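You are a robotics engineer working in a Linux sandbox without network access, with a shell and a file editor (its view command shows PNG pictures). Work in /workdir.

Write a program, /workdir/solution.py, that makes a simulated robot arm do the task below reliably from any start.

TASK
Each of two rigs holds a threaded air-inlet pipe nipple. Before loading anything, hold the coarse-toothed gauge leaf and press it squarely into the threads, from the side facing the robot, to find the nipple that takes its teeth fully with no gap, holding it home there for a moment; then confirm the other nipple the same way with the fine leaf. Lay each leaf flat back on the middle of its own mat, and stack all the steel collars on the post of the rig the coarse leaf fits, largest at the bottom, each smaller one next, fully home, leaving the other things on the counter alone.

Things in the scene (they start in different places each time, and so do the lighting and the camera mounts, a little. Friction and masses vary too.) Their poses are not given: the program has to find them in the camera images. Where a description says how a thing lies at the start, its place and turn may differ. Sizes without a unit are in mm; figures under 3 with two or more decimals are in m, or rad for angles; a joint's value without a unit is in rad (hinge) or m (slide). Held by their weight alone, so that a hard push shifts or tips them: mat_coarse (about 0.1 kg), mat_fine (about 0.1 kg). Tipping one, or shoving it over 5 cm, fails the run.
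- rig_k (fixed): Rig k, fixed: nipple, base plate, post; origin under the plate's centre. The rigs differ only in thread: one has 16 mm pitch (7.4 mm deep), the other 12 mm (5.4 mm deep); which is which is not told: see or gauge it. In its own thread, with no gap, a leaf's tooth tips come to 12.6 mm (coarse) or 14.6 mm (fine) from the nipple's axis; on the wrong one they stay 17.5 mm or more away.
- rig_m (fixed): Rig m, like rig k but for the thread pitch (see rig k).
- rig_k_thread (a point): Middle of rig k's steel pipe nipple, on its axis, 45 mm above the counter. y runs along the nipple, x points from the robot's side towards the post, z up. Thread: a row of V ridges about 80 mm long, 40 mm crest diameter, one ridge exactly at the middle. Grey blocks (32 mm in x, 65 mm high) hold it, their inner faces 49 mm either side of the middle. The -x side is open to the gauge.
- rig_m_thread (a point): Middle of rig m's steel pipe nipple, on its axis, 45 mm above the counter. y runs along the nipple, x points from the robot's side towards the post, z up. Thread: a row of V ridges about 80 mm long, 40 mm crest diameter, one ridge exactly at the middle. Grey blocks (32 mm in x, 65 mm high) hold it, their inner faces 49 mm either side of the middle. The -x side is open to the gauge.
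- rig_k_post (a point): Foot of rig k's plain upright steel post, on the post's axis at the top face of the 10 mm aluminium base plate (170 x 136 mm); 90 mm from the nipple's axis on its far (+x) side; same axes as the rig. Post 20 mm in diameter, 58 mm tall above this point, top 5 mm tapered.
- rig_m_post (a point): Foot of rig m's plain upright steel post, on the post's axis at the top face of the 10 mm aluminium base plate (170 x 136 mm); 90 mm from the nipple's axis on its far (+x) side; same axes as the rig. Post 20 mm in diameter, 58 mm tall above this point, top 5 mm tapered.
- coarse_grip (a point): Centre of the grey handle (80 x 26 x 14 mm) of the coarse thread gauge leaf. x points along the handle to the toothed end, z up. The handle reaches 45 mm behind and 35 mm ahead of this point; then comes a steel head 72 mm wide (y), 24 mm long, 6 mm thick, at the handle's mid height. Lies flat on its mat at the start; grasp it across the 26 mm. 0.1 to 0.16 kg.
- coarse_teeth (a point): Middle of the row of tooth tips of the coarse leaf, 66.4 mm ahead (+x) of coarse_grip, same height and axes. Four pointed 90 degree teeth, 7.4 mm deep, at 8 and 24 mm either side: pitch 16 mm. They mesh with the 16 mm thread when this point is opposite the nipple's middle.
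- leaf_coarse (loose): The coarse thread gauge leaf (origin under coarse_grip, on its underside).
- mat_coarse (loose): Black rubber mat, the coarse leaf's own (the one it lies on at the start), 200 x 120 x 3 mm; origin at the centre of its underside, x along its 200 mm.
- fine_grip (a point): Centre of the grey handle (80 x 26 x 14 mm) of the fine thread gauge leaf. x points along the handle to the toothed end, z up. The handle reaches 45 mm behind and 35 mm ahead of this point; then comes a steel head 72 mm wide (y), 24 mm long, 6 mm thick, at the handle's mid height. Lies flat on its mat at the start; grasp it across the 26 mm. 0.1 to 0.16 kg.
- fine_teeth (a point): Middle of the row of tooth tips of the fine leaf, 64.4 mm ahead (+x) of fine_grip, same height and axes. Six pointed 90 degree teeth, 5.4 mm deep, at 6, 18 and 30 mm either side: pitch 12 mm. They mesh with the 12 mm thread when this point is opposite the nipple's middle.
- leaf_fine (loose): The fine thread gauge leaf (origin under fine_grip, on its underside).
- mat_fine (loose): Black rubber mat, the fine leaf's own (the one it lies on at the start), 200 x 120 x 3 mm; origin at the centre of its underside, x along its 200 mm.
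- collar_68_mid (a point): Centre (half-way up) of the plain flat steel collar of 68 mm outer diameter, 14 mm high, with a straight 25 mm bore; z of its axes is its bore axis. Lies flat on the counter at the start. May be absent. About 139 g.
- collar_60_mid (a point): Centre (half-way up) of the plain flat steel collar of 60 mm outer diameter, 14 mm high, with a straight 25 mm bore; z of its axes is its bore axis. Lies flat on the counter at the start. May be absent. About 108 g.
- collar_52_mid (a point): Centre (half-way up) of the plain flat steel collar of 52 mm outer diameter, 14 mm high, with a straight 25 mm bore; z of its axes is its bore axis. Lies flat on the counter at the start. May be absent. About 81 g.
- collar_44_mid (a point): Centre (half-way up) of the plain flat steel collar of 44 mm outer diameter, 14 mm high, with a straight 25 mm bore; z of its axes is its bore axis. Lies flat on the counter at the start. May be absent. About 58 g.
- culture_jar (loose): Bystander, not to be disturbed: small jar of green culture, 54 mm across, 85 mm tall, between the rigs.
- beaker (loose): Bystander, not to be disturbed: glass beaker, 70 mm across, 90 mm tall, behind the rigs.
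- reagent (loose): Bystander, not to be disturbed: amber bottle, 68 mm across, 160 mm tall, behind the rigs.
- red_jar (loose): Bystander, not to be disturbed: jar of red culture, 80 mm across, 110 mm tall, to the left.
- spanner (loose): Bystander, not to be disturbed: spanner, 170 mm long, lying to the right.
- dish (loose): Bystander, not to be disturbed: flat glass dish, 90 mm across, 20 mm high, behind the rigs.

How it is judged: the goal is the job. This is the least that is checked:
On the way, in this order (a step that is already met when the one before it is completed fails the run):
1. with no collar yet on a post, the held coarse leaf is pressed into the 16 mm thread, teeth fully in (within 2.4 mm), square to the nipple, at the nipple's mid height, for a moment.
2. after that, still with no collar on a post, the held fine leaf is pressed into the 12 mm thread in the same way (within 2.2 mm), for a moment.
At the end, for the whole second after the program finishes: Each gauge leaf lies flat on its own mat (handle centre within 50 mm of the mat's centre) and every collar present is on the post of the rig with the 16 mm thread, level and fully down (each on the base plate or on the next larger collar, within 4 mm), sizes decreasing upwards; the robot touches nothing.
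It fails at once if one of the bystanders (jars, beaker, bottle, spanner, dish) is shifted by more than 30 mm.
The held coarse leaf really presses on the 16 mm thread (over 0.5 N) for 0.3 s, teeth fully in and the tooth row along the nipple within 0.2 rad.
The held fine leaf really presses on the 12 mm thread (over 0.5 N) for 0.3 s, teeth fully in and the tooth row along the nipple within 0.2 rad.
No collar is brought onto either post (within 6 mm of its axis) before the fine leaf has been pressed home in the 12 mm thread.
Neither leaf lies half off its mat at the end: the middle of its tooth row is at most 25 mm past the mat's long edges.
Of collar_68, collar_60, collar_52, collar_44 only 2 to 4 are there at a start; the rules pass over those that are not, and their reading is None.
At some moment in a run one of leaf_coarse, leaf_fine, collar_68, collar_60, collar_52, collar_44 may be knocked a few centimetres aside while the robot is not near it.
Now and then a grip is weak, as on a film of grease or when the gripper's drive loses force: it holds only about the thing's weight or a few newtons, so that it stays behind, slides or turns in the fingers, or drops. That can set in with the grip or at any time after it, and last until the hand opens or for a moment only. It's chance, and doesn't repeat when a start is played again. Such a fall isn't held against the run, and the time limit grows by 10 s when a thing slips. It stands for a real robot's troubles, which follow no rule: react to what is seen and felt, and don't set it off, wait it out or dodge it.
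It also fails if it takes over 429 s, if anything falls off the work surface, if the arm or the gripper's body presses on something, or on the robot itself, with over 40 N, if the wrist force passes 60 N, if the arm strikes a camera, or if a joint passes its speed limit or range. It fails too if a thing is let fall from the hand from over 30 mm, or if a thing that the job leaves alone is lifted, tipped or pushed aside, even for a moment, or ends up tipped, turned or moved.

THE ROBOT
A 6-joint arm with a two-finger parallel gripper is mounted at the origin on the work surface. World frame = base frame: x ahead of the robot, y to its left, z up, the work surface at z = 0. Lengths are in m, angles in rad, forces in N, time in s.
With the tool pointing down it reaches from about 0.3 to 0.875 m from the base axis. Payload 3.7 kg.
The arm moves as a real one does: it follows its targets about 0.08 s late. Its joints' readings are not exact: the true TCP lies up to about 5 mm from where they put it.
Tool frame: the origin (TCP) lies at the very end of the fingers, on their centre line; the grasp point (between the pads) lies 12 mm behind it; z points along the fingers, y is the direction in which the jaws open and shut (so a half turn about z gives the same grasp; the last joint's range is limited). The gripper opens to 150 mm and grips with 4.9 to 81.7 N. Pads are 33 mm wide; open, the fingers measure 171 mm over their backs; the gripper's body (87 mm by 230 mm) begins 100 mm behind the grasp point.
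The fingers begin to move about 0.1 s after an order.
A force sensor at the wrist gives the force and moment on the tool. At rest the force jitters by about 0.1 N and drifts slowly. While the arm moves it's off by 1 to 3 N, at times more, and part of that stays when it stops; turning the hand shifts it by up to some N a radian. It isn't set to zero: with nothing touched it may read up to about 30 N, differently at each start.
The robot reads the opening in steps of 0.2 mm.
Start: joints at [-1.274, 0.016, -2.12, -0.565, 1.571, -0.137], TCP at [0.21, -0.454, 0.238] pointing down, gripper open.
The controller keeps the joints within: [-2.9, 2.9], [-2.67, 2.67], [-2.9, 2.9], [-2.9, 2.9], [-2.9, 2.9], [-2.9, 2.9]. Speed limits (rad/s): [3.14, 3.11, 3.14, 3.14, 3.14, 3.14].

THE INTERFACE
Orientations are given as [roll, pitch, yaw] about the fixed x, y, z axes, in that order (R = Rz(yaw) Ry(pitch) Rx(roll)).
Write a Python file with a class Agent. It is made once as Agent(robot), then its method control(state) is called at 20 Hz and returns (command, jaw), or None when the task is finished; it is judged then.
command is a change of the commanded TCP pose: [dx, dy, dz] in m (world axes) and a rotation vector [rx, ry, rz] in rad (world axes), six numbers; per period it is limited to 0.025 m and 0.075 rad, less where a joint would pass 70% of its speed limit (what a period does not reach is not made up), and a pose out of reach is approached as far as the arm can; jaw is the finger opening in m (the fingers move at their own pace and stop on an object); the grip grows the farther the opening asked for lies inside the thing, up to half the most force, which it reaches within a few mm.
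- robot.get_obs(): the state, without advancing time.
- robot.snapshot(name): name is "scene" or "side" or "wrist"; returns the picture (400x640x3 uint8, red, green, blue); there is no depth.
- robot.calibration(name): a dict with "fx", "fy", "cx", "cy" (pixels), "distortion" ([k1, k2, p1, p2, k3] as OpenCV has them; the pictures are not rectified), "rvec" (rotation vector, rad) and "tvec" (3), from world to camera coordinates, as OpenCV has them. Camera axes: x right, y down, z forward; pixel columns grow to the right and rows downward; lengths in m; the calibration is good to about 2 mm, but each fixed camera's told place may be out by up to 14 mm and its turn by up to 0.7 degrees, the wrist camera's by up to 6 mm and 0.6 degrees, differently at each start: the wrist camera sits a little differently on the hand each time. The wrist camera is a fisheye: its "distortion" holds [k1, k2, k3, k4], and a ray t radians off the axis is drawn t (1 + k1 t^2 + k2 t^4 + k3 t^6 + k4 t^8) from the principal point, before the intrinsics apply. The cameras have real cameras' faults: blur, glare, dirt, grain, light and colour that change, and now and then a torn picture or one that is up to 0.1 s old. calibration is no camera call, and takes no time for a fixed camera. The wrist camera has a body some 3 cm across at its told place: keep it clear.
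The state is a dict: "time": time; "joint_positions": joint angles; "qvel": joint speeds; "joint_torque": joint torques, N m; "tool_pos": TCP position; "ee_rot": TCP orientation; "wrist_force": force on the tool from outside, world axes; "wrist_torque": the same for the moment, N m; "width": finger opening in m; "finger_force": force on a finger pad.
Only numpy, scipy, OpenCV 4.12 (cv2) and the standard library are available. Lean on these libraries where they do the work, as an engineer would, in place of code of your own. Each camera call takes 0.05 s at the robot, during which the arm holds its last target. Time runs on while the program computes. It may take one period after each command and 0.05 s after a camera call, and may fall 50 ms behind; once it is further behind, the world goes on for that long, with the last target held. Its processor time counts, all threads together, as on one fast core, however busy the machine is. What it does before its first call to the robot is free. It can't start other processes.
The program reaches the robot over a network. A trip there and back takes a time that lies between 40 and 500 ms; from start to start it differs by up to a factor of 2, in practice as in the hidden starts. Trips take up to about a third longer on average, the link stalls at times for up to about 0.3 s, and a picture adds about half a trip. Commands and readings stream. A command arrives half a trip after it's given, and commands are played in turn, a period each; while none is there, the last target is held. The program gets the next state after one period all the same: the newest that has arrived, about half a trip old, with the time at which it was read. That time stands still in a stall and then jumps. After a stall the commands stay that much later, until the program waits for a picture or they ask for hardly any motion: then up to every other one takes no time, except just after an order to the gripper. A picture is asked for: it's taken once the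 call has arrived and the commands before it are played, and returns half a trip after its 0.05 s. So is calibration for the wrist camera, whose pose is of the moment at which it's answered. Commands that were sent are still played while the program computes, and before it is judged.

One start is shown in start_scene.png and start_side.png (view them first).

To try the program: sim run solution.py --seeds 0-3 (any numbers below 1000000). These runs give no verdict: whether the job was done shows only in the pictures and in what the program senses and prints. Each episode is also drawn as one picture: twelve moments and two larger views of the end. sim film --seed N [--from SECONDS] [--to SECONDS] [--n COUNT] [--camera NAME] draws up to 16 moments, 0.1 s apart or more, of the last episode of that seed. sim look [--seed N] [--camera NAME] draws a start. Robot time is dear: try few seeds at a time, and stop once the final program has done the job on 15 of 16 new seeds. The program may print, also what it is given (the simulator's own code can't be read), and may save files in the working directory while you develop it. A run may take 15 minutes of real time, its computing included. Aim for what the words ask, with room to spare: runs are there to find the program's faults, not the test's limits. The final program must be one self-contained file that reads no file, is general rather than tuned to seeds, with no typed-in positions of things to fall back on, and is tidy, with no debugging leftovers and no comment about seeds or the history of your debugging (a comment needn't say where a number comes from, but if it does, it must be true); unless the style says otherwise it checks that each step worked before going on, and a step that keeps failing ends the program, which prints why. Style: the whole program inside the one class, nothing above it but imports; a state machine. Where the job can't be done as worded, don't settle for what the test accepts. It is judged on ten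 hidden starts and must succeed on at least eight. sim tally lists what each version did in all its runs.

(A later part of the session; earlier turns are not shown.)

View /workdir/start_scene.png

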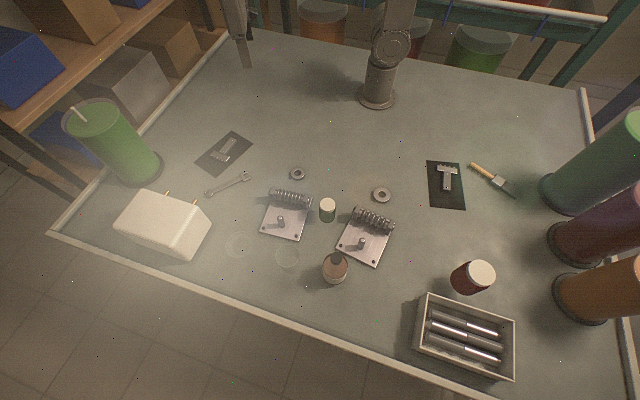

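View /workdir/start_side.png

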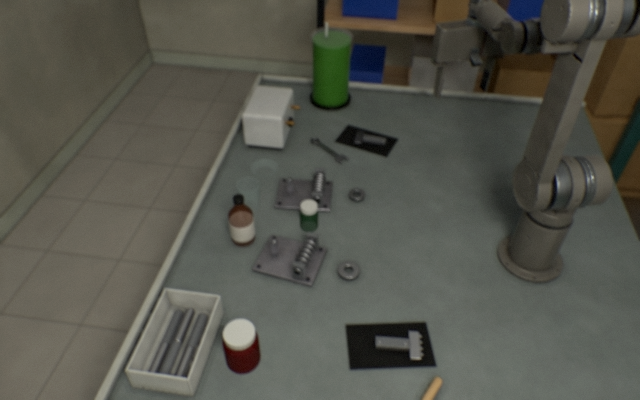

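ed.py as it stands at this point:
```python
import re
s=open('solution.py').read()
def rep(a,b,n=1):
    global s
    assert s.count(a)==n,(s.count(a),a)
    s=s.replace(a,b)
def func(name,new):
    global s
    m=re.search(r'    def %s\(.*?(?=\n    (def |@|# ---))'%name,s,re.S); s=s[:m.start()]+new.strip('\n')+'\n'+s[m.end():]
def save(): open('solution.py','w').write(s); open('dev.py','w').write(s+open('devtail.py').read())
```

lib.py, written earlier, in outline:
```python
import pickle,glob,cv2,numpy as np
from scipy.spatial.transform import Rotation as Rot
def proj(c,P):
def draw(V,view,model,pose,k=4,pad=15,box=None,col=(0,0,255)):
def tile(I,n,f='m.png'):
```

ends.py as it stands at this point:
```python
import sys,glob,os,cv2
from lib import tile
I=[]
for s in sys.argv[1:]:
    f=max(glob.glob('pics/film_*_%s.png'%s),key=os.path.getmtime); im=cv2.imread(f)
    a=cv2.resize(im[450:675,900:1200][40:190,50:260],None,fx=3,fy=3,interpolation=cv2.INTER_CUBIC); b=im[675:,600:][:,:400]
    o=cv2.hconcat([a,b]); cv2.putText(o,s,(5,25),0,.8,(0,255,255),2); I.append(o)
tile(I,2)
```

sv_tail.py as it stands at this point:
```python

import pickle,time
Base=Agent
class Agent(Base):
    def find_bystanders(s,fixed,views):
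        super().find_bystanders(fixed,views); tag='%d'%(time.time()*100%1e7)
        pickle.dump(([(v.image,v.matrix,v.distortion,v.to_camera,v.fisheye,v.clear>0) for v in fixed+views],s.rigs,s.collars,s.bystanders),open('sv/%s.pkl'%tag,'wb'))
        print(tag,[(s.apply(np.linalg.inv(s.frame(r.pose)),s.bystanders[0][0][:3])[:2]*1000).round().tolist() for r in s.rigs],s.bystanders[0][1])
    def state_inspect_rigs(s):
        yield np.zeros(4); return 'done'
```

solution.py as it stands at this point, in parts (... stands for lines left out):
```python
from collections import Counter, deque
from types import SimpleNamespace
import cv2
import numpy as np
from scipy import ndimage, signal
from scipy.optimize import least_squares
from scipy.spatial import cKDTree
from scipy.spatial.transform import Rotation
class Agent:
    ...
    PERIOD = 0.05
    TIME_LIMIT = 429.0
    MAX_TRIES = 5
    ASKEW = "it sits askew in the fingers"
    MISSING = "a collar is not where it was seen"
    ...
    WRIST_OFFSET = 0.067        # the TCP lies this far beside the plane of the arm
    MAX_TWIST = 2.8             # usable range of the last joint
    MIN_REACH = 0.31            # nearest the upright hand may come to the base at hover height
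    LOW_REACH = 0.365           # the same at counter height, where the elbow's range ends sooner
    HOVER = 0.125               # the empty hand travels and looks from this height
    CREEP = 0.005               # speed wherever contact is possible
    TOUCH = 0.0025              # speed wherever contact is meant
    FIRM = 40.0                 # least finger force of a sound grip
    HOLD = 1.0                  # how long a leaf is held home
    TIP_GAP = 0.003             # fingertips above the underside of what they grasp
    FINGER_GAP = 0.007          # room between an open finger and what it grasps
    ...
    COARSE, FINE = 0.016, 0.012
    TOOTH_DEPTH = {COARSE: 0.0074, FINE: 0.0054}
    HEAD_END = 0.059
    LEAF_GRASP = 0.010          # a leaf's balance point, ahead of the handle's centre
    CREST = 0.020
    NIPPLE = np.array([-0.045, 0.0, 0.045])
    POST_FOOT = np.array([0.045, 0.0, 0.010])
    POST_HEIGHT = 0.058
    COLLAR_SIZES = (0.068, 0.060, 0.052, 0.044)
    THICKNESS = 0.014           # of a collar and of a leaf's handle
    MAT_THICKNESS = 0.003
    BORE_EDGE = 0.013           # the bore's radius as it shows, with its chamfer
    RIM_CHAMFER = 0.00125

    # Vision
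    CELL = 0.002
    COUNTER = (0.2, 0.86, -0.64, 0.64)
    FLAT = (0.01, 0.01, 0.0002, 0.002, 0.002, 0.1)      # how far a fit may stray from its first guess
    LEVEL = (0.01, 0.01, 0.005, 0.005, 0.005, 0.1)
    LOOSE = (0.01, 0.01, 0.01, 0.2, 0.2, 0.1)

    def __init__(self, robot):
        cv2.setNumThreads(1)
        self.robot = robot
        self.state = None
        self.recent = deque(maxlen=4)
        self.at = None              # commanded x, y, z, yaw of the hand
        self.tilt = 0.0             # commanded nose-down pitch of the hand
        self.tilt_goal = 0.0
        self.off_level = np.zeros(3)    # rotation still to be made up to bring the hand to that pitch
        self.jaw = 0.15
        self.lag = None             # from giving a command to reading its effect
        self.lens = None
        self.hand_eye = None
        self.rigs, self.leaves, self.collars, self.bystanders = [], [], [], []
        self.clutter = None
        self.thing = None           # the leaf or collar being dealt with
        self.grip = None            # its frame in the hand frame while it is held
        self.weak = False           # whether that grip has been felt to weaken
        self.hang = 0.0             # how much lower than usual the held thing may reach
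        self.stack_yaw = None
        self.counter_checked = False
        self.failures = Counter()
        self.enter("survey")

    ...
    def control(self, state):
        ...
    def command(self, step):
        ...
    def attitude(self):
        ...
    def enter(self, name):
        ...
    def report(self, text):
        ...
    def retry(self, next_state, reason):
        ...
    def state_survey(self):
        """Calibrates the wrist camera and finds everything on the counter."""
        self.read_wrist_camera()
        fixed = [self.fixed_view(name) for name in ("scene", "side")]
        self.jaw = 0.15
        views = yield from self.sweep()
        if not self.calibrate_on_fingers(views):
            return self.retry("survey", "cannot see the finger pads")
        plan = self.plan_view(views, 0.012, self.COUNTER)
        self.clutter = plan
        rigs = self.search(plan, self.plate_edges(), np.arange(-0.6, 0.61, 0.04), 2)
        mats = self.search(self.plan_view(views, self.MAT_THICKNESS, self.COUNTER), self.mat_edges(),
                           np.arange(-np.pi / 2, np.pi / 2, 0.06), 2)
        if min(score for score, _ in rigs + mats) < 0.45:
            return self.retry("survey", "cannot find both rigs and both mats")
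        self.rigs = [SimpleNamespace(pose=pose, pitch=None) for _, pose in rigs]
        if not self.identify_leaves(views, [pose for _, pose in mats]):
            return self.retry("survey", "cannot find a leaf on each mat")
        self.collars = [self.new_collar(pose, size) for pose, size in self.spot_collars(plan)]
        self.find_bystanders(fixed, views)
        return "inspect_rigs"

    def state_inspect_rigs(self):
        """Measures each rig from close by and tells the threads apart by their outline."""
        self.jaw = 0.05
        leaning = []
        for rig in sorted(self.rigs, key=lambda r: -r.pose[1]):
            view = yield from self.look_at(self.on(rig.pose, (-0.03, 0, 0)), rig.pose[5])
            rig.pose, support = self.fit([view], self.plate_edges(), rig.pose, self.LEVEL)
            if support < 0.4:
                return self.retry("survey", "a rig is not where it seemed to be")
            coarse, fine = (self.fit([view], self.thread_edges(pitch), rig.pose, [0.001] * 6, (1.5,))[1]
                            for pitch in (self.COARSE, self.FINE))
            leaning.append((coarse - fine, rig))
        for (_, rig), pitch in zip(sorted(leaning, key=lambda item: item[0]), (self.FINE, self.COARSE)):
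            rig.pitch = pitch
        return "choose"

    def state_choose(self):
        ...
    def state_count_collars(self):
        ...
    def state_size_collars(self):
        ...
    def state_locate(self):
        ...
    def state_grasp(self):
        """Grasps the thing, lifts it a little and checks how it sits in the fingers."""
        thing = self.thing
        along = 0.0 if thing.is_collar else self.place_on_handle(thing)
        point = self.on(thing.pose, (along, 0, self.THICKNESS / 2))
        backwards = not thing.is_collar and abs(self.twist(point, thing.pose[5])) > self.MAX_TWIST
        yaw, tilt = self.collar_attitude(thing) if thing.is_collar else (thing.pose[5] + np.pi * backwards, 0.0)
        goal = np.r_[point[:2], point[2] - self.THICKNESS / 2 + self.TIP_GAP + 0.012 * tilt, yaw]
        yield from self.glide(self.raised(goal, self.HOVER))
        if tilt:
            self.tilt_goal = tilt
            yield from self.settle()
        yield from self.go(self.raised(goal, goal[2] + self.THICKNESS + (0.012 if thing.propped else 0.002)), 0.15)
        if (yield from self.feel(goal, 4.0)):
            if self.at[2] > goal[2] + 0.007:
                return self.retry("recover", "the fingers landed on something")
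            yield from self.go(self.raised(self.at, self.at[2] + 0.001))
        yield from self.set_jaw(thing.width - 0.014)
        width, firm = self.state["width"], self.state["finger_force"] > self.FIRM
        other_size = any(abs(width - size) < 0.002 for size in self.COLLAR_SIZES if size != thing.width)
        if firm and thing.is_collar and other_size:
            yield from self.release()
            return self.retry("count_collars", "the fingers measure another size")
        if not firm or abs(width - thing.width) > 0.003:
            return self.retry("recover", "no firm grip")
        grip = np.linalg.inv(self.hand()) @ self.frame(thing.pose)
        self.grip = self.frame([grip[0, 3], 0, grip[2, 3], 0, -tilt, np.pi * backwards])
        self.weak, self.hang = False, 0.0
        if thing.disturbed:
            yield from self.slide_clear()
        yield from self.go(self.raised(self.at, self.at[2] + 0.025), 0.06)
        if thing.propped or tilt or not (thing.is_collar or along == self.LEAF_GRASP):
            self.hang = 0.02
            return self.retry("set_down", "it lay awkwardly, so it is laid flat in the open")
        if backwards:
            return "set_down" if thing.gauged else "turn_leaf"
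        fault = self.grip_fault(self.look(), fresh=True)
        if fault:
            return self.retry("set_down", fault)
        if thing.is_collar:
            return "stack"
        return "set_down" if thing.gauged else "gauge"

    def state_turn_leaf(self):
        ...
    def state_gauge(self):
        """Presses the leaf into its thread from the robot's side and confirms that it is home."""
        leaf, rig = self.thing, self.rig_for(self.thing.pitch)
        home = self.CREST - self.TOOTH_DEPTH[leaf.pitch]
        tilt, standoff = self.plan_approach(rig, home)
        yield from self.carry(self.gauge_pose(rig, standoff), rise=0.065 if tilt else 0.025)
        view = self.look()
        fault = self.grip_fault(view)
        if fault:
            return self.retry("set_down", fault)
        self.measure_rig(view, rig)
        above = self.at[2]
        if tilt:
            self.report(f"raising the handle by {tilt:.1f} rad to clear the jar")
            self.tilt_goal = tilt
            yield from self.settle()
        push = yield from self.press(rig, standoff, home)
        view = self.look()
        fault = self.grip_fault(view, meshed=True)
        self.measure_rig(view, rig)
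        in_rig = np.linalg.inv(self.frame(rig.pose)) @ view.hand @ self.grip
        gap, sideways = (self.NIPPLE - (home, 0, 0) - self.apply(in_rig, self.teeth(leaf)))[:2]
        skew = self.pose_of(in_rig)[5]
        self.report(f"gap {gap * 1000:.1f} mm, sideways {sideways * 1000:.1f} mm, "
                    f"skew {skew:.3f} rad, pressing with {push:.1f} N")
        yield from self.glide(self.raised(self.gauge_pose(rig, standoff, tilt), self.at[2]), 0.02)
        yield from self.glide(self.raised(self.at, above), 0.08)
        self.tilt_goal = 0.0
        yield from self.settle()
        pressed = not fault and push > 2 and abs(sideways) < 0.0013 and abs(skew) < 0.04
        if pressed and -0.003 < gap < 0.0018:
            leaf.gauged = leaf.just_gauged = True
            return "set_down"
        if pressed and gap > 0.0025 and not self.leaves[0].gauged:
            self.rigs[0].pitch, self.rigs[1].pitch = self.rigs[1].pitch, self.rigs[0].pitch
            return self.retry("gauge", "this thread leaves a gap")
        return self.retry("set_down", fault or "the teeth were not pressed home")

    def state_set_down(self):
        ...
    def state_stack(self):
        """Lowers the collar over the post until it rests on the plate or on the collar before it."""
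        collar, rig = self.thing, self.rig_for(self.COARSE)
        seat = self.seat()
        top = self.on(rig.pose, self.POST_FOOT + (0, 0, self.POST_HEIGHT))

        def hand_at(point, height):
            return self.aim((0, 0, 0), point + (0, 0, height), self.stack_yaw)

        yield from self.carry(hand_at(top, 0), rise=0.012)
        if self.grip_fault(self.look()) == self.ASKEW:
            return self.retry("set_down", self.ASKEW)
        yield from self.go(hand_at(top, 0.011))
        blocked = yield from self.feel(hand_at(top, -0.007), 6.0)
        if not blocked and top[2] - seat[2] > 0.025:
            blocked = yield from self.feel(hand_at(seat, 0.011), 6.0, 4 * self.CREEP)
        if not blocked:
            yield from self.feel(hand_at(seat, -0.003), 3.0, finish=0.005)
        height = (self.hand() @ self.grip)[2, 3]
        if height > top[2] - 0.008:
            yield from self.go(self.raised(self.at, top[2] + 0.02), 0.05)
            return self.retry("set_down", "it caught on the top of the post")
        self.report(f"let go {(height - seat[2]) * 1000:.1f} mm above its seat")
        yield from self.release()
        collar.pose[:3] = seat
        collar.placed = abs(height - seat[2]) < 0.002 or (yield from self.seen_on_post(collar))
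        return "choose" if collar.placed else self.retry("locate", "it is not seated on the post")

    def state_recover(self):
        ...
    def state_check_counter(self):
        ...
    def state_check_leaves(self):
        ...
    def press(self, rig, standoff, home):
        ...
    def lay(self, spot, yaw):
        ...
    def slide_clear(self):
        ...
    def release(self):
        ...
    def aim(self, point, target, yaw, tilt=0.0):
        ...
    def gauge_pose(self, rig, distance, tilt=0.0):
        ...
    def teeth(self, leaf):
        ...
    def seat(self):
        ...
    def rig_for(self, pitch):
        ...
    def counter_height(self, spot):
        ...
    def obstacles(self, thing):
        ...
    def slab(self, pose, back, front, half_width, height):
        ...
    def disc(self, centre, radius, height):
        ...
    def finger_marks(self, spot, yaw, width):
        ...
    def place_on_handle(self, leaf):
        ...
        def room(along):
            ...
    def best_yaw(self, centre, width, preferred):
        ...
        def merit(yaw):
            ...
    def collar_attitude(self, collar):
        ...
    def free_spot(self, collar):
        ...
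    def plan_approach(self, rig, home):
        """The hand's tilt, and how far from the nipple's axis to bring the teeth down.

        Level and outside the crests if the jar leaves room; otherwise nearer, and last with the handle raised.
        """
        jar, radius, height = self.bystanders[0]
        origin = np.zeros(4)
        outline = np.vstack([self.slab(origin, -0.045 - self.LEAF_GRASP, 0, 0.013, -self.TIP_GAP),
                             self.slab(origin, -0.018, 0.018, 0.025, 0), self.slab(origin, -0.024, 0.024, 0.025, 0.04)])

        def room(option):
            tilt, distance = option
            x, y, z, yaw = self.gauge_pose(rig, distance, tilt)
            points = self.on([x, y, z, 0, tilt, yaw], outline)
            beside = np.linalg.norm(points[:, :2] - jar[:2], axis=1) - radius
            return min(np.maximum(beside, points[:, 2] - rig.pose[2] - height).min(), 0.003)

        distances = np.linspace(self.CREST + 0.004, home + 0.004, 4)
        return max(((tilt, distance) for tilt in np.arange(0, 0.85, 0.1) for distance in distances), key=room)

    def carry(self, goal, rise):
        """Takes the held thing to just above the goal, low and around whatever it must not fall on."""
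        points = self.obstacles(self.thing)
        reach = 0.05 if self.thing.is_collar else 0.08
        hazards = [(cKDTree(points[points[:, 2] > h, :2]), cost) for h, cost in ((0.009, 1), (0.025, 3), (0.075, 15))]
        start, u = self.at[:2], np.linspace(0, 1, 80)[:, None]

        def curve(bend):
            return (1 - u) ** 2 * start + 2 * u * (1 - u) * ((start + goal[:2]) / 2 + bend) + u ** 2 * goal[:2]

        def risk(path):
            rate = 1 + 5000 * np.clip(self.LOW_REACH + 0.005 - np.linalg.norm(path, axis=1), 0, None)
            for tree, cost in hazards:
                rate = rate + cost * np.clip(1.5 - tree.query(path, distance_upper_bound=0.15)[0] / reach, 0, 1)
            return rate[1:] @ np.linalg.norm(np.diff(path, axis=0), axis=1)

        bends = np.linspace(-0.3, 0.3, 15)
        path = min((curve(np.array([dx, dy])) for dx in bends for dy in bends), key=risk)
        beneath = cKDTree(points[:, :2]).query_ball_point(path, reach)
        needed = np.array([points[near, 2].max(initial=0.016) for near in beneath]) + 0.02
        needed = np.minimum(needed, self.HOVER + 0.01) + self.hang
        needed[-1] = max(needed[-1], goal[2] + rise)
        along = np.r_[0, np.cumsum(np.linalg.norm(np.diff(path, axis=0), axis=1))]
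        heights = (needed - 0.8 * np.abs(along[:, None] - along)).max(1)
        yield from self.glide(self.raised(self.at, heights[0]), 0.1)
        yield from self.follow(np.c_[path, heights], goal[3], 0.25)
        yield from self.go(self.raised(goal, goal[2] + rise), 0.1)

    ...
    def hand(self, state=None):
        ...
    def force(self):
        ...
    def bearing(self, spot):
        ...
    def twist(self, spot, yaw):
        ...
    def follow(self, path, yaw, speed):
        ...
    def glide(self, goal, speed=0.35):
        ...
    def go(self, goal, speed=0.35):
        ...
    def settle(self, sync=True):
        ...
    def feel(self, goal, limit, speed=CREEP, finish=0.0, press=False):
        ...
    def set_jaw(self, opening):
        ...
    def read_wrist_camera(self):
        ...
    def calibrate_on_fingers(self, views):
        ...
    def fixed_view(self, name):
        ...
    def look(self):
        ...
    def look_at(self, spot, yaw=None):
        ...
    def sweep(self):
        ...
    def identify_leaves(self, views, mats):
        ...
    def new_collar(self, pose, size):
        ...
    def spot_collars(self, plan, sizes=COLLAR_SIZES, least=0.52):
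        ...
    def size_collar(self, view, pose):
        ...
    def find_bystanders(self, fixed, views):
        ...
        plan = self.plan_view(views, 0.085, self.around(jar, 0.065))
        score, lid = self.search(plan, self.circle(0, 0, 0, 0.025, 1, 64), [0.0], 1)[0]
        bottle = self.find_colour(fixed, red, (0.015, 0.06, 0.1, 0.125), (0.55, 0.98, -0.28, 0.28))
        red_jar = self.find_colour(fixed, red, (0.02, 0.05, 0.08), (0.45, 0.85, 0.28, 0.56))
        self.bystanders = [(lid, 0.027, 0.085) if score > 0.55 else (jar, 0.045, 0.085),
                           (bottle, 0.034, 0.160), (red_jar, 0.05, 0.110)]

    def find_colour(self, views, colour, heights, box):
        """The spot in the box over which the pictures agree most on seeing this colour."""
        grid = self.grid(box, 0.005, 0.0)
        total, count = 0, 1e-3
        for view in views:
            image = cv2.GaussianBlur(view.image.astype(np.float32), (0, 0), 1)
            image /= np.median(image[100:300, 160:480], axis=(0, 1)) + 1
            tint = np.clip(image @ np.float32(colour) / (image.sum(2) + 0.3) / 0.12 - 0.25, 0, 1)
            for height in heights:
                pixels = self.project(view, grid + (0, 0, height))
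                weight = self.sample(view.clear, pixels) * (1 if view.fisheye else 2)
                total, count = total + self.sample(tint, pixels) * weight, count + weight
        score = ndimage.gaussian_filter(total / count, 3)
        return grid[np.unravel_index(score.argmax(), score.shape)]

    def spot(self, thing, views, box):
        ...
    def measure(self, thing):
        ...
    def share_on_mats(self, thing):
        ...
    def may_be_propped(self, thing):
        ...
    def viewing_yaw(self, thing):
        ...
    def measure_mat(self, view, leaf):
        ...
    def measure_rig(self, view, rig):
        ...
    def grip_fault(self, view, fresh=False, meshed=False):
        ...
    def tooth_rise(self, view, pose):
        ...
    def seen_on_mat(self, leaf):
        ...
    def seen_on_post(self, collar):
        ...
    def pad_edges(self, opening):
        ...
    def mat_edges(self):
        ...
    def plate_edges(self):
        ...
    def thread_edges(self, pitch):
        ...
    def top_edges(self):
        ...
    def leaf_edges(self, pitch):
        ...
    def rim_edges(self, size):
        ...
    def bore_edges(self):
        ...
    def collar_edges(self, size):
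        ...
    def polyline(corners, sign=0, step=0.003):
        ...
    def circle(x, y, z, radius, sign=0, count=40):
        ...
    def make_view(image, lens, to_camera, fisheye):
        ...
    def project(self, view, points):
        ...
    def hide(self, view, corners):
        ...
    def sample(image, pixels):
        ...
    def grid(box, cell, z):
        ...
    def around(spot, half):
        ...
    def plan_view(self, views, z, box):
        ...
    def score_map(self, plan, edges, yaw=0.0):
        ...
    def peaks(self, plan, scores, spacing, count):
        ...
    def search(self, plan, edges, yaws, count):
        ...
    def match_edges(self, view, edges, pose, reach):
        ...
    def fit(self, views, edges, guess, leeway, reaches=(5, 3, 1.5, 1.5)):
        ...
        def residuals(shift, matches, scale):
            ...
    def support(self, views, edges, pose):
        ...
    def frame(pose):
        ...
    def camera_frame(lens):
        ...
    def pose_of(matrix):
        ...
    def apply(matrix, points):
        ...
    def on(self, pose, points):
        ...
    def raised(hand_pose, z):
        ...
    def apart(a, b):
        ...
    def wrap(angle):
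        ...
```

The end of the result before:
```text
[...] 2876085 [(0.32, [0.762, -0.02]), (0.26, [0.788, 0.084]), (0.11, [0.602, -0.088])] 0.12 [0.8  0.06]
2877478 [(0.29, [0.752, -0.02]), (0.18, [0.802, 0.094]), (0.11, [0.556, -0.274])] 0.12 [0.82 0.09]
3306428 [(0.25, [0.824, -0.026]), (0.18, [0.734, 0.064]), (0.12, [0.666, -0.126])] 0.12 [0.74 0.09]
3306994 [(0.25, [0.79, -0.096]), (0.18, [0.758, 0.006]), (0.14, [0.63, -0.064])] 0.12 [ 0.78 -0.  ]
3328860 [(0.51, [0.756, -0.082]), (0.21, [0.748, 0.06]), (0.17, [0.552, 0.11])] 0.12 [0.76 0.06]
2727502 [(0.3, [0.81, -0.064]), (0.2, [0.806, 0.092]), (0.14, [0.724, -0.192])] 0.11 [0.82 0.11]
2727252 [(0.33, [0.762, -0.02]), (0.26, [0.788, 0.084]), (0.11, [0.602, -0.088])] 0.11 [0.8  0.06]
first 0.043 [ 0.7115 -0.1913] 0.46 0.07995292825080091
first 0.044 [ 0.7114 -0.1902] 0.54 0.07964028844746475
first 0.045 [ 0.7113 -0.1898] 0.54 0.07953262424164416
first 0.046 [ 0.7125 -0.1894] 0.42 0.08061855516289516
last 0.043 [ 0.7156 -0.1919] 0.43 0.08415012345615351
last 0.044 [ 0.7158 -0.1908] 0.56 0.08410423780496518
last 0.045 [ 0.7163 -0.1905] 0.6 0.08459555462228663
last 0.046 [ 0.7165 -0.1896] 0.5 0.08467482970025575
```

```bash
cd /workdir && cp solution.py v11.py && cat > e9.py <<'E'
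import ed
from ed import rep
rep('''    RIM_CHAMFER = 0.00125
''','''    RIM_CHAMFER = 0.00125
    BEAKER_RADIUS, BEAKER_HEIGHT = 0.035, 0.090
''')
rep('''        self.clutter = None
''','''        self.clutter = None
        self.overview = []          # the survey's wrist pictures
''')
rep('''        self.clutter = plan
''','''        self.clutter, self.overview = plan, views
''')
rep('''        """Measures each rig from close by and tells the threads apart by their outline."""
        self.jaw = 0.05
        leaning = []
''','''        """Measures each rig from close by, tells the threads apart by their outline and looks for the beaker."""
        self.jaw = 0.05
        leaning, views = [], []
''')
rep('''            leaning.append((coarse - fine, rig))
''','''            leaning.append((coarse - fine, rig))
            views.append(view)
''')
rep('''            rig.pitch = pitch
        return "choose"
''','''            rig.pitch = pitch
        self.bystanders += self.find_beaker(self.overview + views)
        return "choose"
''')
rep('''    def find_colour(self''','''    def find_beaker(self, views):
        """Places the beaker by its faint bright rim; gives every likely place, and none if it is out of sight."""
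        plan = self.plan_view(views, self.BEAKER_HEIGHT, self.around(sum(rig.pose for rig in self.rigs) / 2, 0.3))
        inner, outer = (self.score_map(plan, self.circle(0, 0, 0, self.BEAKER_RADIUS - inset, sign, 80)).clip(0)
                        for inset, sign in ((0.005, -1), (0, 1)))
        return [(spot, self.BEAKER_RADIUS, self.BEAKER_HEIGHT)
                for score, spot, _ in self.peaks(plan, [np.sqrt(inner * outer)], 0.05, 2) if score > 0.25]

    def find_colour(self''')
rep('''        needed = np.array([points[near, 2].max(initial=0.016) for near in beneath]) + 0.02
        needed = np.minimum(needed, self.HOVER + 0.01) + self.hang
''','''        ground = np.array([points[near, 2].max(initial=0.016) for near in beneath])
        if self.thing.is_collar:    # glass is easily missed, so a beaker may stand anywhere behind the nipple
            behind = path[:, 0] + reach > self.on(self.rig_for(self.COARSE).pose, self.NIPPLE)[0]
            ground = np.maximum(ground, behind * self.BEAKER_HEIGHT)
        needed = np.minimum(ground + 0.02, self.HOVER + 0.01) + self.hang
''')
rep('''        if height > top[2] - 0.008:
            yield from self.go(self.raised(self.at, top[2] + 0.02), 0.05)
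            return self.retry("set_down", "it caught on the top of the post")
''','''        if height > min(top[2] - 0.008, seat[2] + 0.02):
            yield from self.go(self.raised(self.at, top[2] + 0.02), 0.05)
            return self.retry("set_down", "it caught on the post")
''')
rep('''        yield from self.release()
        collar.pose[:3] = seat
''','''        yield from self.release()
        yield from self.glide(np.r_[self.on(rig.pose, self.NIPPLE)[:2], self.at[2:]])    # away from the tall bottle
        collar.pose[:3] = seat
''')
ed.save()
open('sv.py','w').write(ed.s+'''
import pickle,time
Base=Agent
class Agent(Base):
    def find_beaker(s,views):
        r=super().find_beaker(views); tag='%d'%(time.time()*100%1e7)
        pickle.dump(([(v.image,v.matrix,v.distortion,v.to_camera,v.fisheye,v.clear>0) for v in views],s.rigs,s.collars,s.bystanders,r),open('sv/%s.pkl'%tag,'wb'))
        print(tag,'jar',[((s.apply(np.linalg.inv(s.frame(g.pose)),s.bystanders[0][0][:3])[:2]+(.045,0))*1000).round().tolist() for g in s.rigs],'beaker',[b[0].round(3).tolist() for b in r],'bottle',s.bystanders[1][0][:2].round(2),'rigs',[g.pose[:2].round(2).tolist() for g in s.rigs])
        return r
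    def state_choose(s):
        yield np.zeros(4); return 'done'
''')
E
python3 e9.py && rm sv/*; sim run sv.py --seeds 2008,1003,3001-3014 2>&1 | grep -v "peaks\|printed\|drawn"
```

```text
seed 2008: ran (20.67 s, 2.52 s of it while the program computed)
    3522490 jar [[-129.0, 32.0], [-193.0, -164.0]] beaker [[0.771, -0.055]] bottle [0.84 0.04] rigs [[0.65, -0.18], [0.67, 0.06]]
seed 1003: ran (22.16 s, 1.8 s of it while the program computed)
    3522576 jar [[172.0, -190.0], [152.0, 158.0]] beaker [[0.637, -0.032]] bottle [0.78 0.03] rigs [[0.58, 0.11], [0.6, -0.22]]
seed 3001: ran (22.58 s, 2.88 s of it while the program computed)
    3523179 jar [[102.0, 234.0], [75.0, -178.0]] beaker [[0.787, -0.101]] bottle [0.81 0.02] rigs [[0.61, -0.25], [0.64, 0.17]]
seed 3002: ran (22.17 s, 2.32 s of it while the program computed)
    3522915 jar [[62.0, -153.0], [171.0, 139.0]] beaker [[0.757, -0.098]] bottle [0.8  0.03] rigs [[0.63, 0.08], [0.5, -0.21]]
seed 3003: ran (22.72 s, 3.42 s of it while the program computed)
    3527107 jar [[57.0, 204.0], [10.0, -146.0]] beaker [[0.788, -0.079]] bottle [0.76 0.03] rigs [[0.61, -0.17], [0.63, 0.18]]
seed 3004: ran (24.41 s, 3.26 s of it while the program computed)
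    3527523 jar [[51.0, 165.0], [132.0, -257.0]] beaker [[0.793, -0.05], [0.801, 0.078]] bottle [0.81 0.09] rigs [[0.62, -0.15], [0.59, 0.28]]
seed 3005: ran (22.73 s, 4.23 s of it while the program computed)
    3527415 jar [[76.0, 153.0], [57.0, -142.0]] beaker [] bottle [0.82 0.05] rigs [[0.58, -0.2], [0.65, 0.08]]
seed 3006: ran (22.72 s, 3.22 s of it while the program computed)
    3528188 jar [[81.0, -232.0], [94.0, 197.0]] beaker [] bottle [0.81 0.05] rigs [[0.59, 0.23], [0.58, -0.19]]
seed 3007: ran (21.95 s, 2.6 s of it while the program computed)
    3531620 jar [[110.0, 187.0], [-1.0, -240.0]] beaker [] bottle [0.73 0.05] rigs [[0.52, -0.22], [0.64, 0.2]]
seed 3008: ran (22.67 s, 1.62 s of it while the program computed)
    3531643 jar [[-120.0, 52.0], [-104.0, 261.0]] beaker [] bottle [ 0.9  -0.02] rigs [[0.65, 0.08], [0.67, -0.11]]
seed 3009: ran (22.02 s, 2.48 s of it while the program computed)
    3532204 jar [[92.0, 167.0], [34.0, -190.0]] beaker [[0.792, -0.063]] bottle [0.8  0.05] rigs [[0.62, -0.18], [0.65, 0.17]]
seed 3010: ran (19.92 s, 2.05 s of it while the program computed)
    3532498 jar [[-172.0, 189.0], [-146.0, 40.0]] beaker [] bottle [0.83 0.04] rigs [[0.66, -0.1], [0.66, 0.08]]
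seed 3011: ran (24.58 s, 3.28 s of it while the program computed)
    3537940 jar [[-134.0, -72.0], [-100.0, 105.0]] beaker [] bottle [0.81 0.01] rigs [[0.66, 0.1], [0.65, -0.11]]
seed 3012: ran (23.12 s, 3.32 s of it while the program computed)
    3536827 jar [[-99.0, 245.0], [-148.0, -37.0]] beaker [[0.794, -0.05]] bottle [0.84 0.09] rigs [[0.62, -0.16], [0.66, 0.08]]
seed 3013: ran (24.77 s, 2.67 s of it while the program computed)
    3537669 jar [[-2.0, 143.0], [163.0, -270.0]] beaker [[0.803, -0.049]] bottle [0.81 0.06] rigs [[0.63, -0.13], [0.56, 0.31]]
seed 3014: ran (21.92 s, 2.83 s of it while the program computed)
    3537236 jar [[199.0, 220.0], [224.0, 15.0]] beaker [] bottle [0.79 0.03] rigs [[0.63, -0.1], [0.58, 0.08]]
16 run
```

```bash
cd /workdir && cat > e10.py <<'E'
import ed
from ed import rep,func
rep('''        tilt, standoff = self.plan_approach(rig, home)
        yield from self.carry(self.gauge_pose(rig, standoff), rise=0.065 if tilt else 0.025)
''','''        tilt, aside, standoff = self.plan_approach(rig, home)
        yield from self.carry(self.gauge_pose(rig, standoff, aside), rise=0.065 if tilt else 0.025)
''')
rep('''        if tilt:
            self.report(f"raising''','''        if aside:
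            self.report("stepping one pitch along the nipple to clear the jar")
        if tilt:
            self.report(f"raising''')
rep("self.press(rig, standoff, home)","self.press(rig, standoff, home, aside)")
rep("(self.NIPPLE - (home, 0, 0) - self.apply","(self.NIPPLE + (-home, aside, 0) - self.apply")
rep("self.gauge_pose(rig, standoff, tilt), self.at[2]), 0.02)","self.gauge_pose(rig, standoff, aside, tilt), self.at[2]), 0.02)")
func('press','''
    def press(self, rig, standoff, home, aside):
        """Lowers the teeth to the nipple's mid height, pushes them in and holds; gives the least force felt."""
        def hand_at(distance):
            return self.gauge_pose(rig, distance, aside, self.tilt)

        yield from self.go(self.raised(hand_at(standoff), self.at[2]))
        speed = self.CREEP * (3 if standoff > self.CREST + 0.003 else 1)
        if (yield from self.feel(hand_at(standoff), 5.0, speed)):
            return 0.0
        self.measure_rig(self.look(), rig)
        yield from self.go(hand_at(standoff))
        idle, pushes = self.force(), []
        yield from self.feel(hand_at(home - 0.003), 4.0, self.TOUCH, press=True)
        for _ in range(round(self.HOLD / self.PERIOD)):
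            pushes.append((idle - self.force()) @ self.frame(rig.pose)[:3, 0])
            yield np.zeros(4)
        return min(pushes)
''')
func('gauge_pose','''
    def gauge_pose(self, rig, distance, aside, tilt=0.0):
        """The hand pose that holds the teeth facing the nipple, this far from its axis and aside from its middle."""
        target = self.on(rig.pose, self.NIPPLE + (-distance, aside, 0))
        return self.aim(self.teeth(self.thing), target, rig.pose[5] - self.pose_of(self.grip)[5], tilt)
''')
rep('''        """The hand's tilt, and how far from the nipple's axis to bring the teeth down.

        Level and outside the crests if the jar leaves room; otherwise nearer, and last with the handle raised.
''','''        """The hand's tilt, and how far from the nipple's middle and from its axis to bring the teeth down.

        Level, at the middle and outside the crests if the jar leaves room; otherwise nearer, then one whole
        pitch aside, where the teeth mesh just as well, and last with the handle raised.
''')
rep('''            tilt, distance = option
            x, y, z, yaw = self.gauge_pose(rig, distance, tilt)
''','''            tilt, aside, distance = option
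            x, y, z, yaw = self.gauge_pose(rig, distance, aside, tilt)
''')
rep('''        return max(((tilt, distance) for tilt in np.arange(0, 0.85, 0.1) for distance in distances), key=room)
''','''        stances = [(0.0, step * self.thing.pitch) for step in (0, 1, -1)]
        stances += [(tilt, 0.0) for tilt in np.arange(0.1, 0.85, 0.1)]
        return max(((*stance, distance) for stance in stances for distance in distances), key=room)
''')
ed.save()
open('sh.py','w').write(open('dev.py').read()+'''
B2=Agent
class Agent(B2):
    def plan_approach(s,rig,home):
        r=super().plan_approach(rig,home); print('planned',r)
        if r[0] or r[1]: return r
        j=s.apply(np.linalg.inv(s.frame(rig.pose)),s.bystanders[0][0][:3])
        return 0.0,-np.sign(j[1])*s.thing.pitch,home+.004
    def state_count_collars(s):
        yield np.zeros(4); return 'done'
''')
E
python3 e10.py && grep -n "gauge_pose" solution.py && sim run sh.py --seeds 2008,2002 2>&1
```

```text
294:        yield from self.carry(self.gauge_pose(rig, standoff, aside), rise=0.065 if tilt else 0.025)
316:        yield from self.glide(self.raised(self.gauge_pose(rig, standoff, aside, tilt), self.at[2]), 0.02)
419:            return self.gauge_pose(rig, distance, aside, self.tilt)
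471:    def gauge_pose(self, rig, distance, aside, tilt=0.0):
579:            x, y, z, yaw = self.gauge_pose(rig, distance, aside, tilt)
seed 2008: ran (133.02 s, 3.41 s of it while the program computed)
  peaks (forces smoothed over 0.04 s; joint_speed as a share of its limit): {'wrist_N': 16.18, 'joint_speed': 0.4}
  printed:
    planned (0.0, 0.0, np.float64(0.024))
      39.1 s  coarse leaf: stepping one pitch along the nipple to clear the jar
      50.3 s  coarse leaf: gap -0.3 mm, sideways 0.2 mm, skew -0.001 rad, pressing with 6.9 N
      68.7 s  fine leaf: found 53 mm from where it was
    planned (0.0, -0.012, np.float64(0.024))
      83.3 s  fine leaf: the grip has weakened
    planned (0.0, -0.012, np.float64(0.024))
     106.2 s  fine leaf: stepping one pitch along the nipple to clear the jar
     116.4 s  fine leaf: gap 0.1 mm, sideways 0.3 mm, skew 0.001 rad, pressing with 7.1 N
    log 3567589 lag 0.3
seed 2002: ran (124.52 s, 3.93 s of it while the program computed)
  peaks (forces smoothed over 0.04 s; joint_speed as a share of its limit): {'wrist_N': 12.04, 'joint_speed': 0.4}
  printed:
    planned (0.0, 0.0, np.float64(0.024))
      42.8 s  coarse leaf: stepping one pitch along the nipple to clear the jar
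      54.5 s  coarse leaf: gap -0.4 mm, sideways -0.0 mm, skew 0.000 rad, pressing with 7.5 N
    planned (np.float64(0.5), 0.0, np.float64(0.024))
      90.3 s  fine leaf: raising the handle by 0.5 rad to clear the jar
     104.5 s  fine leaf: gap 0.3 mm, sideways -0.1 mm, skew 0.002 rad, pressing with 7.1 N
    log 3565523 lag 0.3
seed 2002 drawn, picture: /workdir/pics/film_65_2002.png
seed 2008 drawn, picture: /workdir/pics/film_65_2008.png
2 run
```

```bash
cd /workdir && cat > pv.py <<'E'
import pickle,sys,cv2,numpy as np
from lib import tile
I=[]
for k in sys.argv[1:]:
    d=pickle.load(open('r/%s.pkl'%k,'rb')); g=[i for i,x in enumerate(d['imgs']) if x[4]=='gauge']
    for i in g:
        if i+1 not in g and i-1 in g:
            im=cv2.imdecode(d['imgs'][i][0],1).astype('f4'); im=(255*(im/np.median(im[:300])*.35).clip(0,1)[...,::-1]**.6).astype('u1')
            I.append(cv2.resize(im[70:330,190:470],None,fx=3,fy=3,interpolation=cv2.INTER_CUBIC))
tile(I,2)
E
python3 pv.py 3567589 3565523; sim tally | tail -3
```

View /workdir/m.png

```text
version 13, sv.py: 16 runs, on seeds 1003,2008,3001-3014; peak wrist force 3 N, highest fall 0 mm, largest shift of a thing to be left alone 0 mm
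version 14, sh.py: 2 runs, on seeds 2002,2008; peak wrist force 16 N, highest fall 0 mm, largest shift of a thing to be left alone 0 mm
The program as it stands hasn't run.
```

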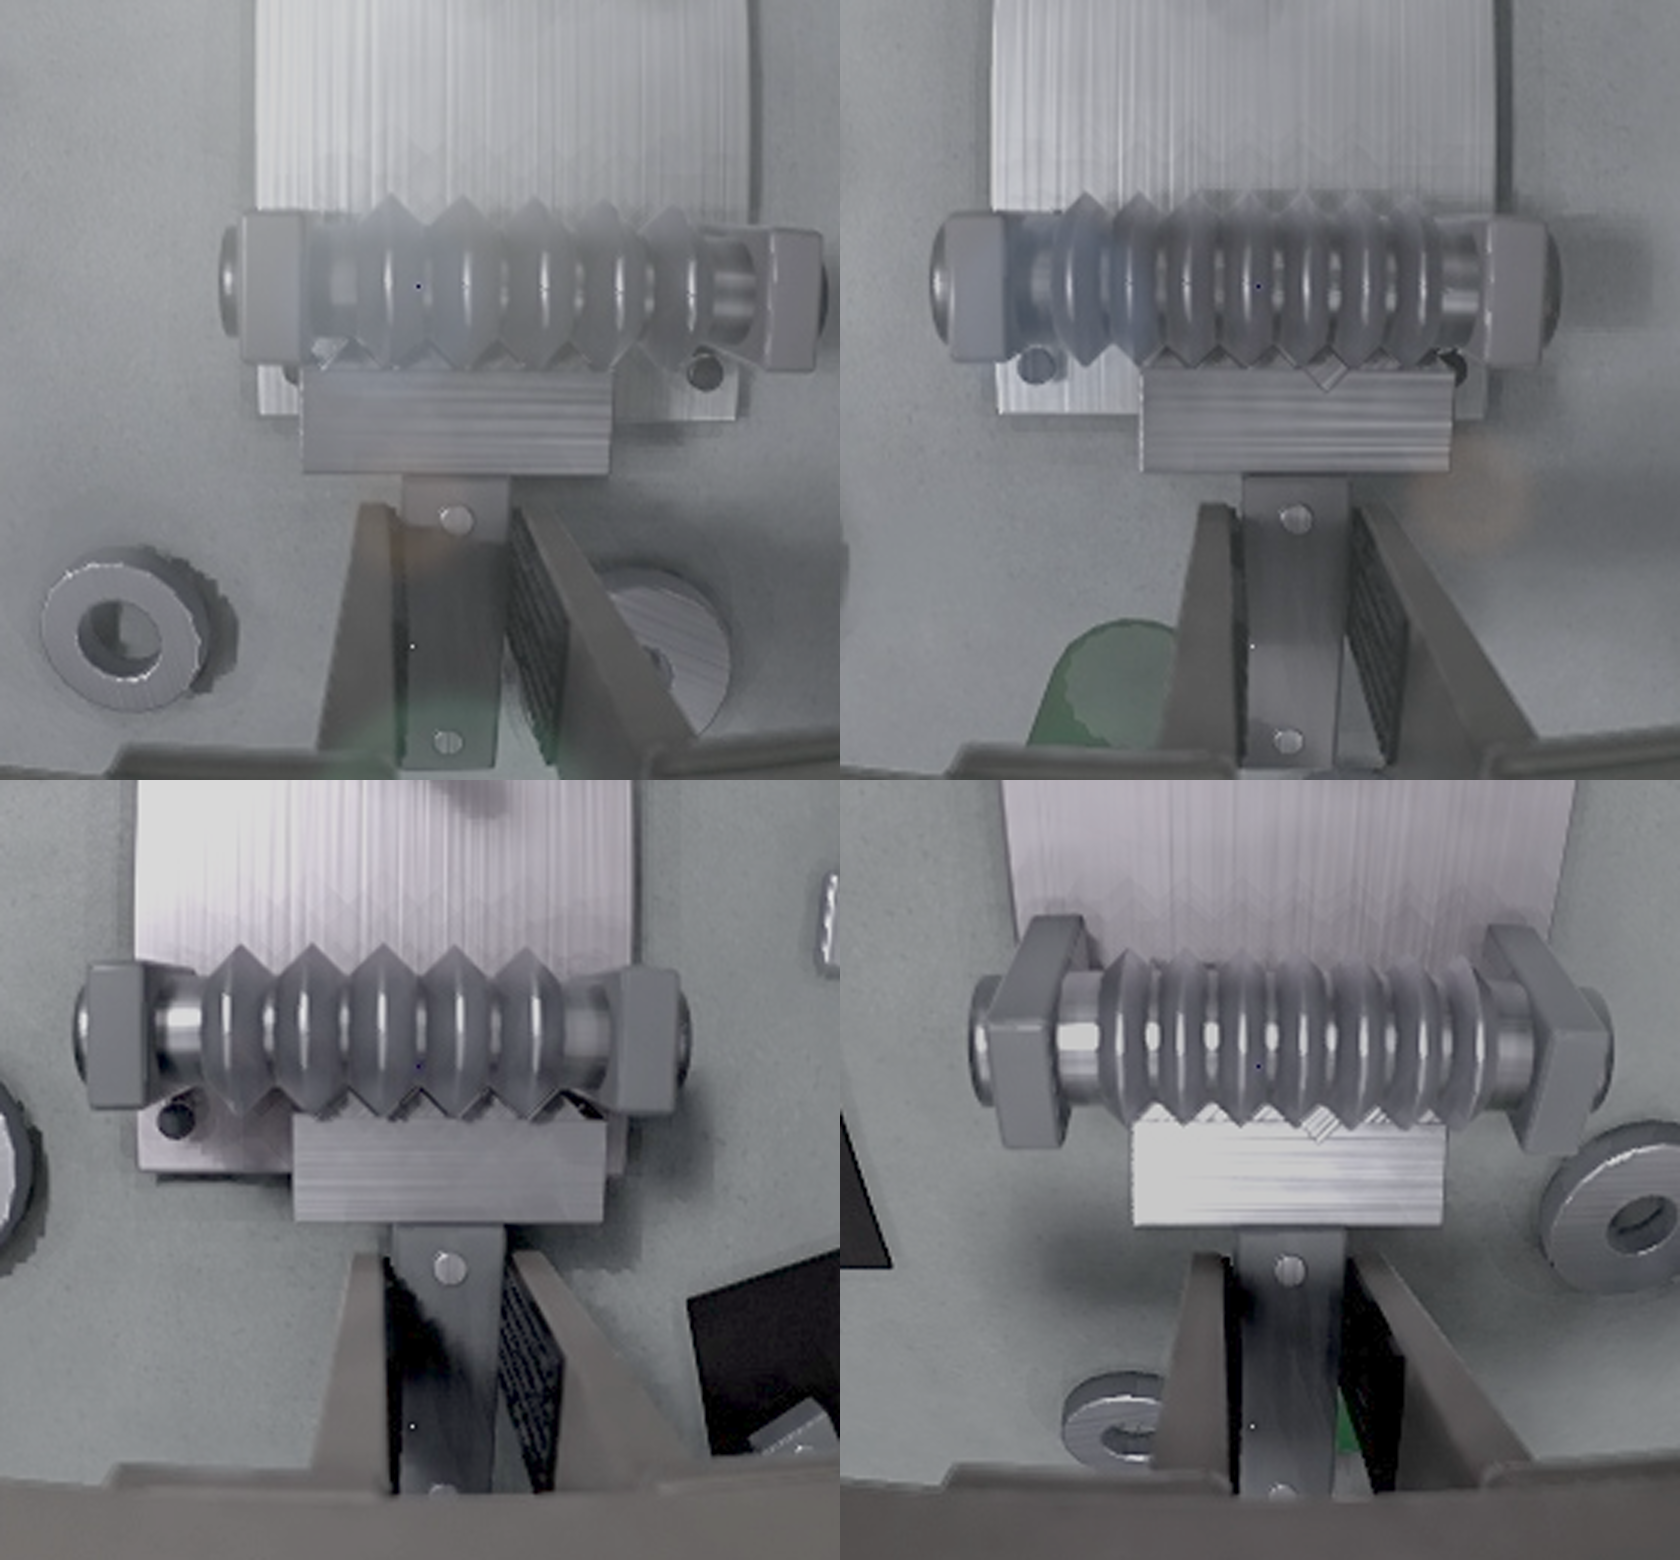

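```bash
cd /workdir && md5sum solution.py && sim run solution.py --seeds 1003,4001-4003 2>&1; sim tally | tail -2; python3 ends.py 1003 4001 4002 4003
```

View /workdir/m.png

```text
7fb236059c83e97354a8536922ec97e9  solution.py
seed 1003: ran (282.0 s, 4.42 s of it while the program computed)
  peaks (forces smoothed over 0.04 s; joint_speed as a share of its limit): {'wrist_N': 18.22, 'joint_speed': 0.39}
  printed:
      52.4 s  coarse leaf: gap -0.6 mm, sideways 0.0 mm, skew 0.001 rad, pressing with 6.7 N
     101.5 s  fine leaf: gap -1.0 mm, sideways 0.1 mm, skew -0.000 rad, pressing with 6.7 N
     136.9 s  collars to stack: [68, 60, 52, 44]
     169.3 s  68 mm collar: let go 1.1 mm above its seat
     199.3 s  60 mm collar: let go 0.8 mm above its seat
     229.9 s  52 mm collar: let go 1.0 mm above its seat
     258.4 s  44 mm collar: let go 0.6 mm above its seat
     280.1 s  finished
seed 4001: ran (258.6 s, 3.85 s of it while the program computed)
  peaks (forces smoothed over 0.04 s; joint_speed as a share of its limit): {'wrist_N': 25.06, 'joint_speed': 0.35}
  printed:
      52.4 s  coarse leaf: gap -0.1 mm, sideways 0.1 mm, skew -0.000 rad, pressing with 6.7 N
      73.2 s  fine leaf: found 66 mm from where it was
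     102.8 s  fine leaf: gap 0.3 mm, sideways -0.1 mm, skew -0.000 rad, pressing with 6.8 N
     140.2 s  collars to stack: [68, 60, 52]
     172.7 s  68 mm collar: let go 1.2 mm above its seat
     203.2 s  60 mm collar: let go 0.8 mm above its seat
     234.1 s  52 mm collar: let go 0.8 mm above its seat
     256.5 s  finished
seed 4002: ran (269.43 s, 4.48 s of it while the program computed)
  peaks (forces smoothed over 0.04 s; joint_speed as a share of its limit): {'wrist_N': 12.04, 'joint_speed': 0.36}
  printed:
      22.5 s  coarse leaf: found 67 mm from where it was
      35.6 s  coarse leaf: it lay awkwardly, so it is laid flat in the open
      76.9 s  coarse leaf: gap 0.6 mm, sideways 0.0 mm, skew -0.002 rad, pressing with 7.2 N
     121.5 s  fine leaf: gap -0.2 mm, sideways 0.0 mm, skew -0.000 rad, pressing with 7.1 N
     155.9 s  collars to stack: [68, 60, 44]
     187.3 s  68 mm collar: let go 1.9 mm above its seat
     217.1 s  60 mm collar: let go 1.5 mm above its seat
     245.5 s  44 mm collar: let go 1.3 mm above its seat
     267.5 s  finished
seed 4003: ran (315.63 s, 4.14 s of it while the program computed)
  peaks (forces smoothed over 0.04 s; joint_speed as a share of its limit): {'wrist_N': 11.27, 'joint_speed': 0.4}
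  printed:
      23.6 s  coarse leaf: found 84 mm from where it was
      53.9 s  coarse leaf: gap -0.5 mm, sideways -0.2 mm, skew -0.002 rad, pressing with 7.0 N
     105.0 s  fine leaf: gap -1.1 mm, sideways -0.2 mm, skew -0.002 rad, pressing with 7.5 N
     140.4 s  collars to stack: [68, 60, 52, 44]
     173.8 s  68 mm collar: let go -0.3 mm above its seat
     187.7 s  60 mm collar: no firm grip
     201.9 s  60 mm collar: no firm grip
     234.7 s  60 mm collar: let go -0.3 mm above its seat
     264.1 s  52 mm collar: let go 0.3 mm above its seat
     292.1 s  44 mm collar: let go -0.0 mm above its seat
     313.7 s  finished
seed 1003 drawn, picture: /workdir/pics/film_69_1003.png
seed 4001 drawn, picture: /workdir/pics/film_69_4001.png
seed 4002 drawn, picture: /workdir/pics/film_69_4002.png
seed 4003 drawn, picture: /workdir/pics/film_69_4003.png
4 run
version 14, sh.py: 2 runs, on seeds 2002,2008; peak wrist force 16 N, highest fall 0 mm, largest shift of a thing to be left alone 0 mm
version 15, solution.py as it stands: 4 runs, on seeds 1003,4001-4003; peak wrist force 25 N, highest fall 0 mm, largest shift of a thing to be left alone 0 mm
```

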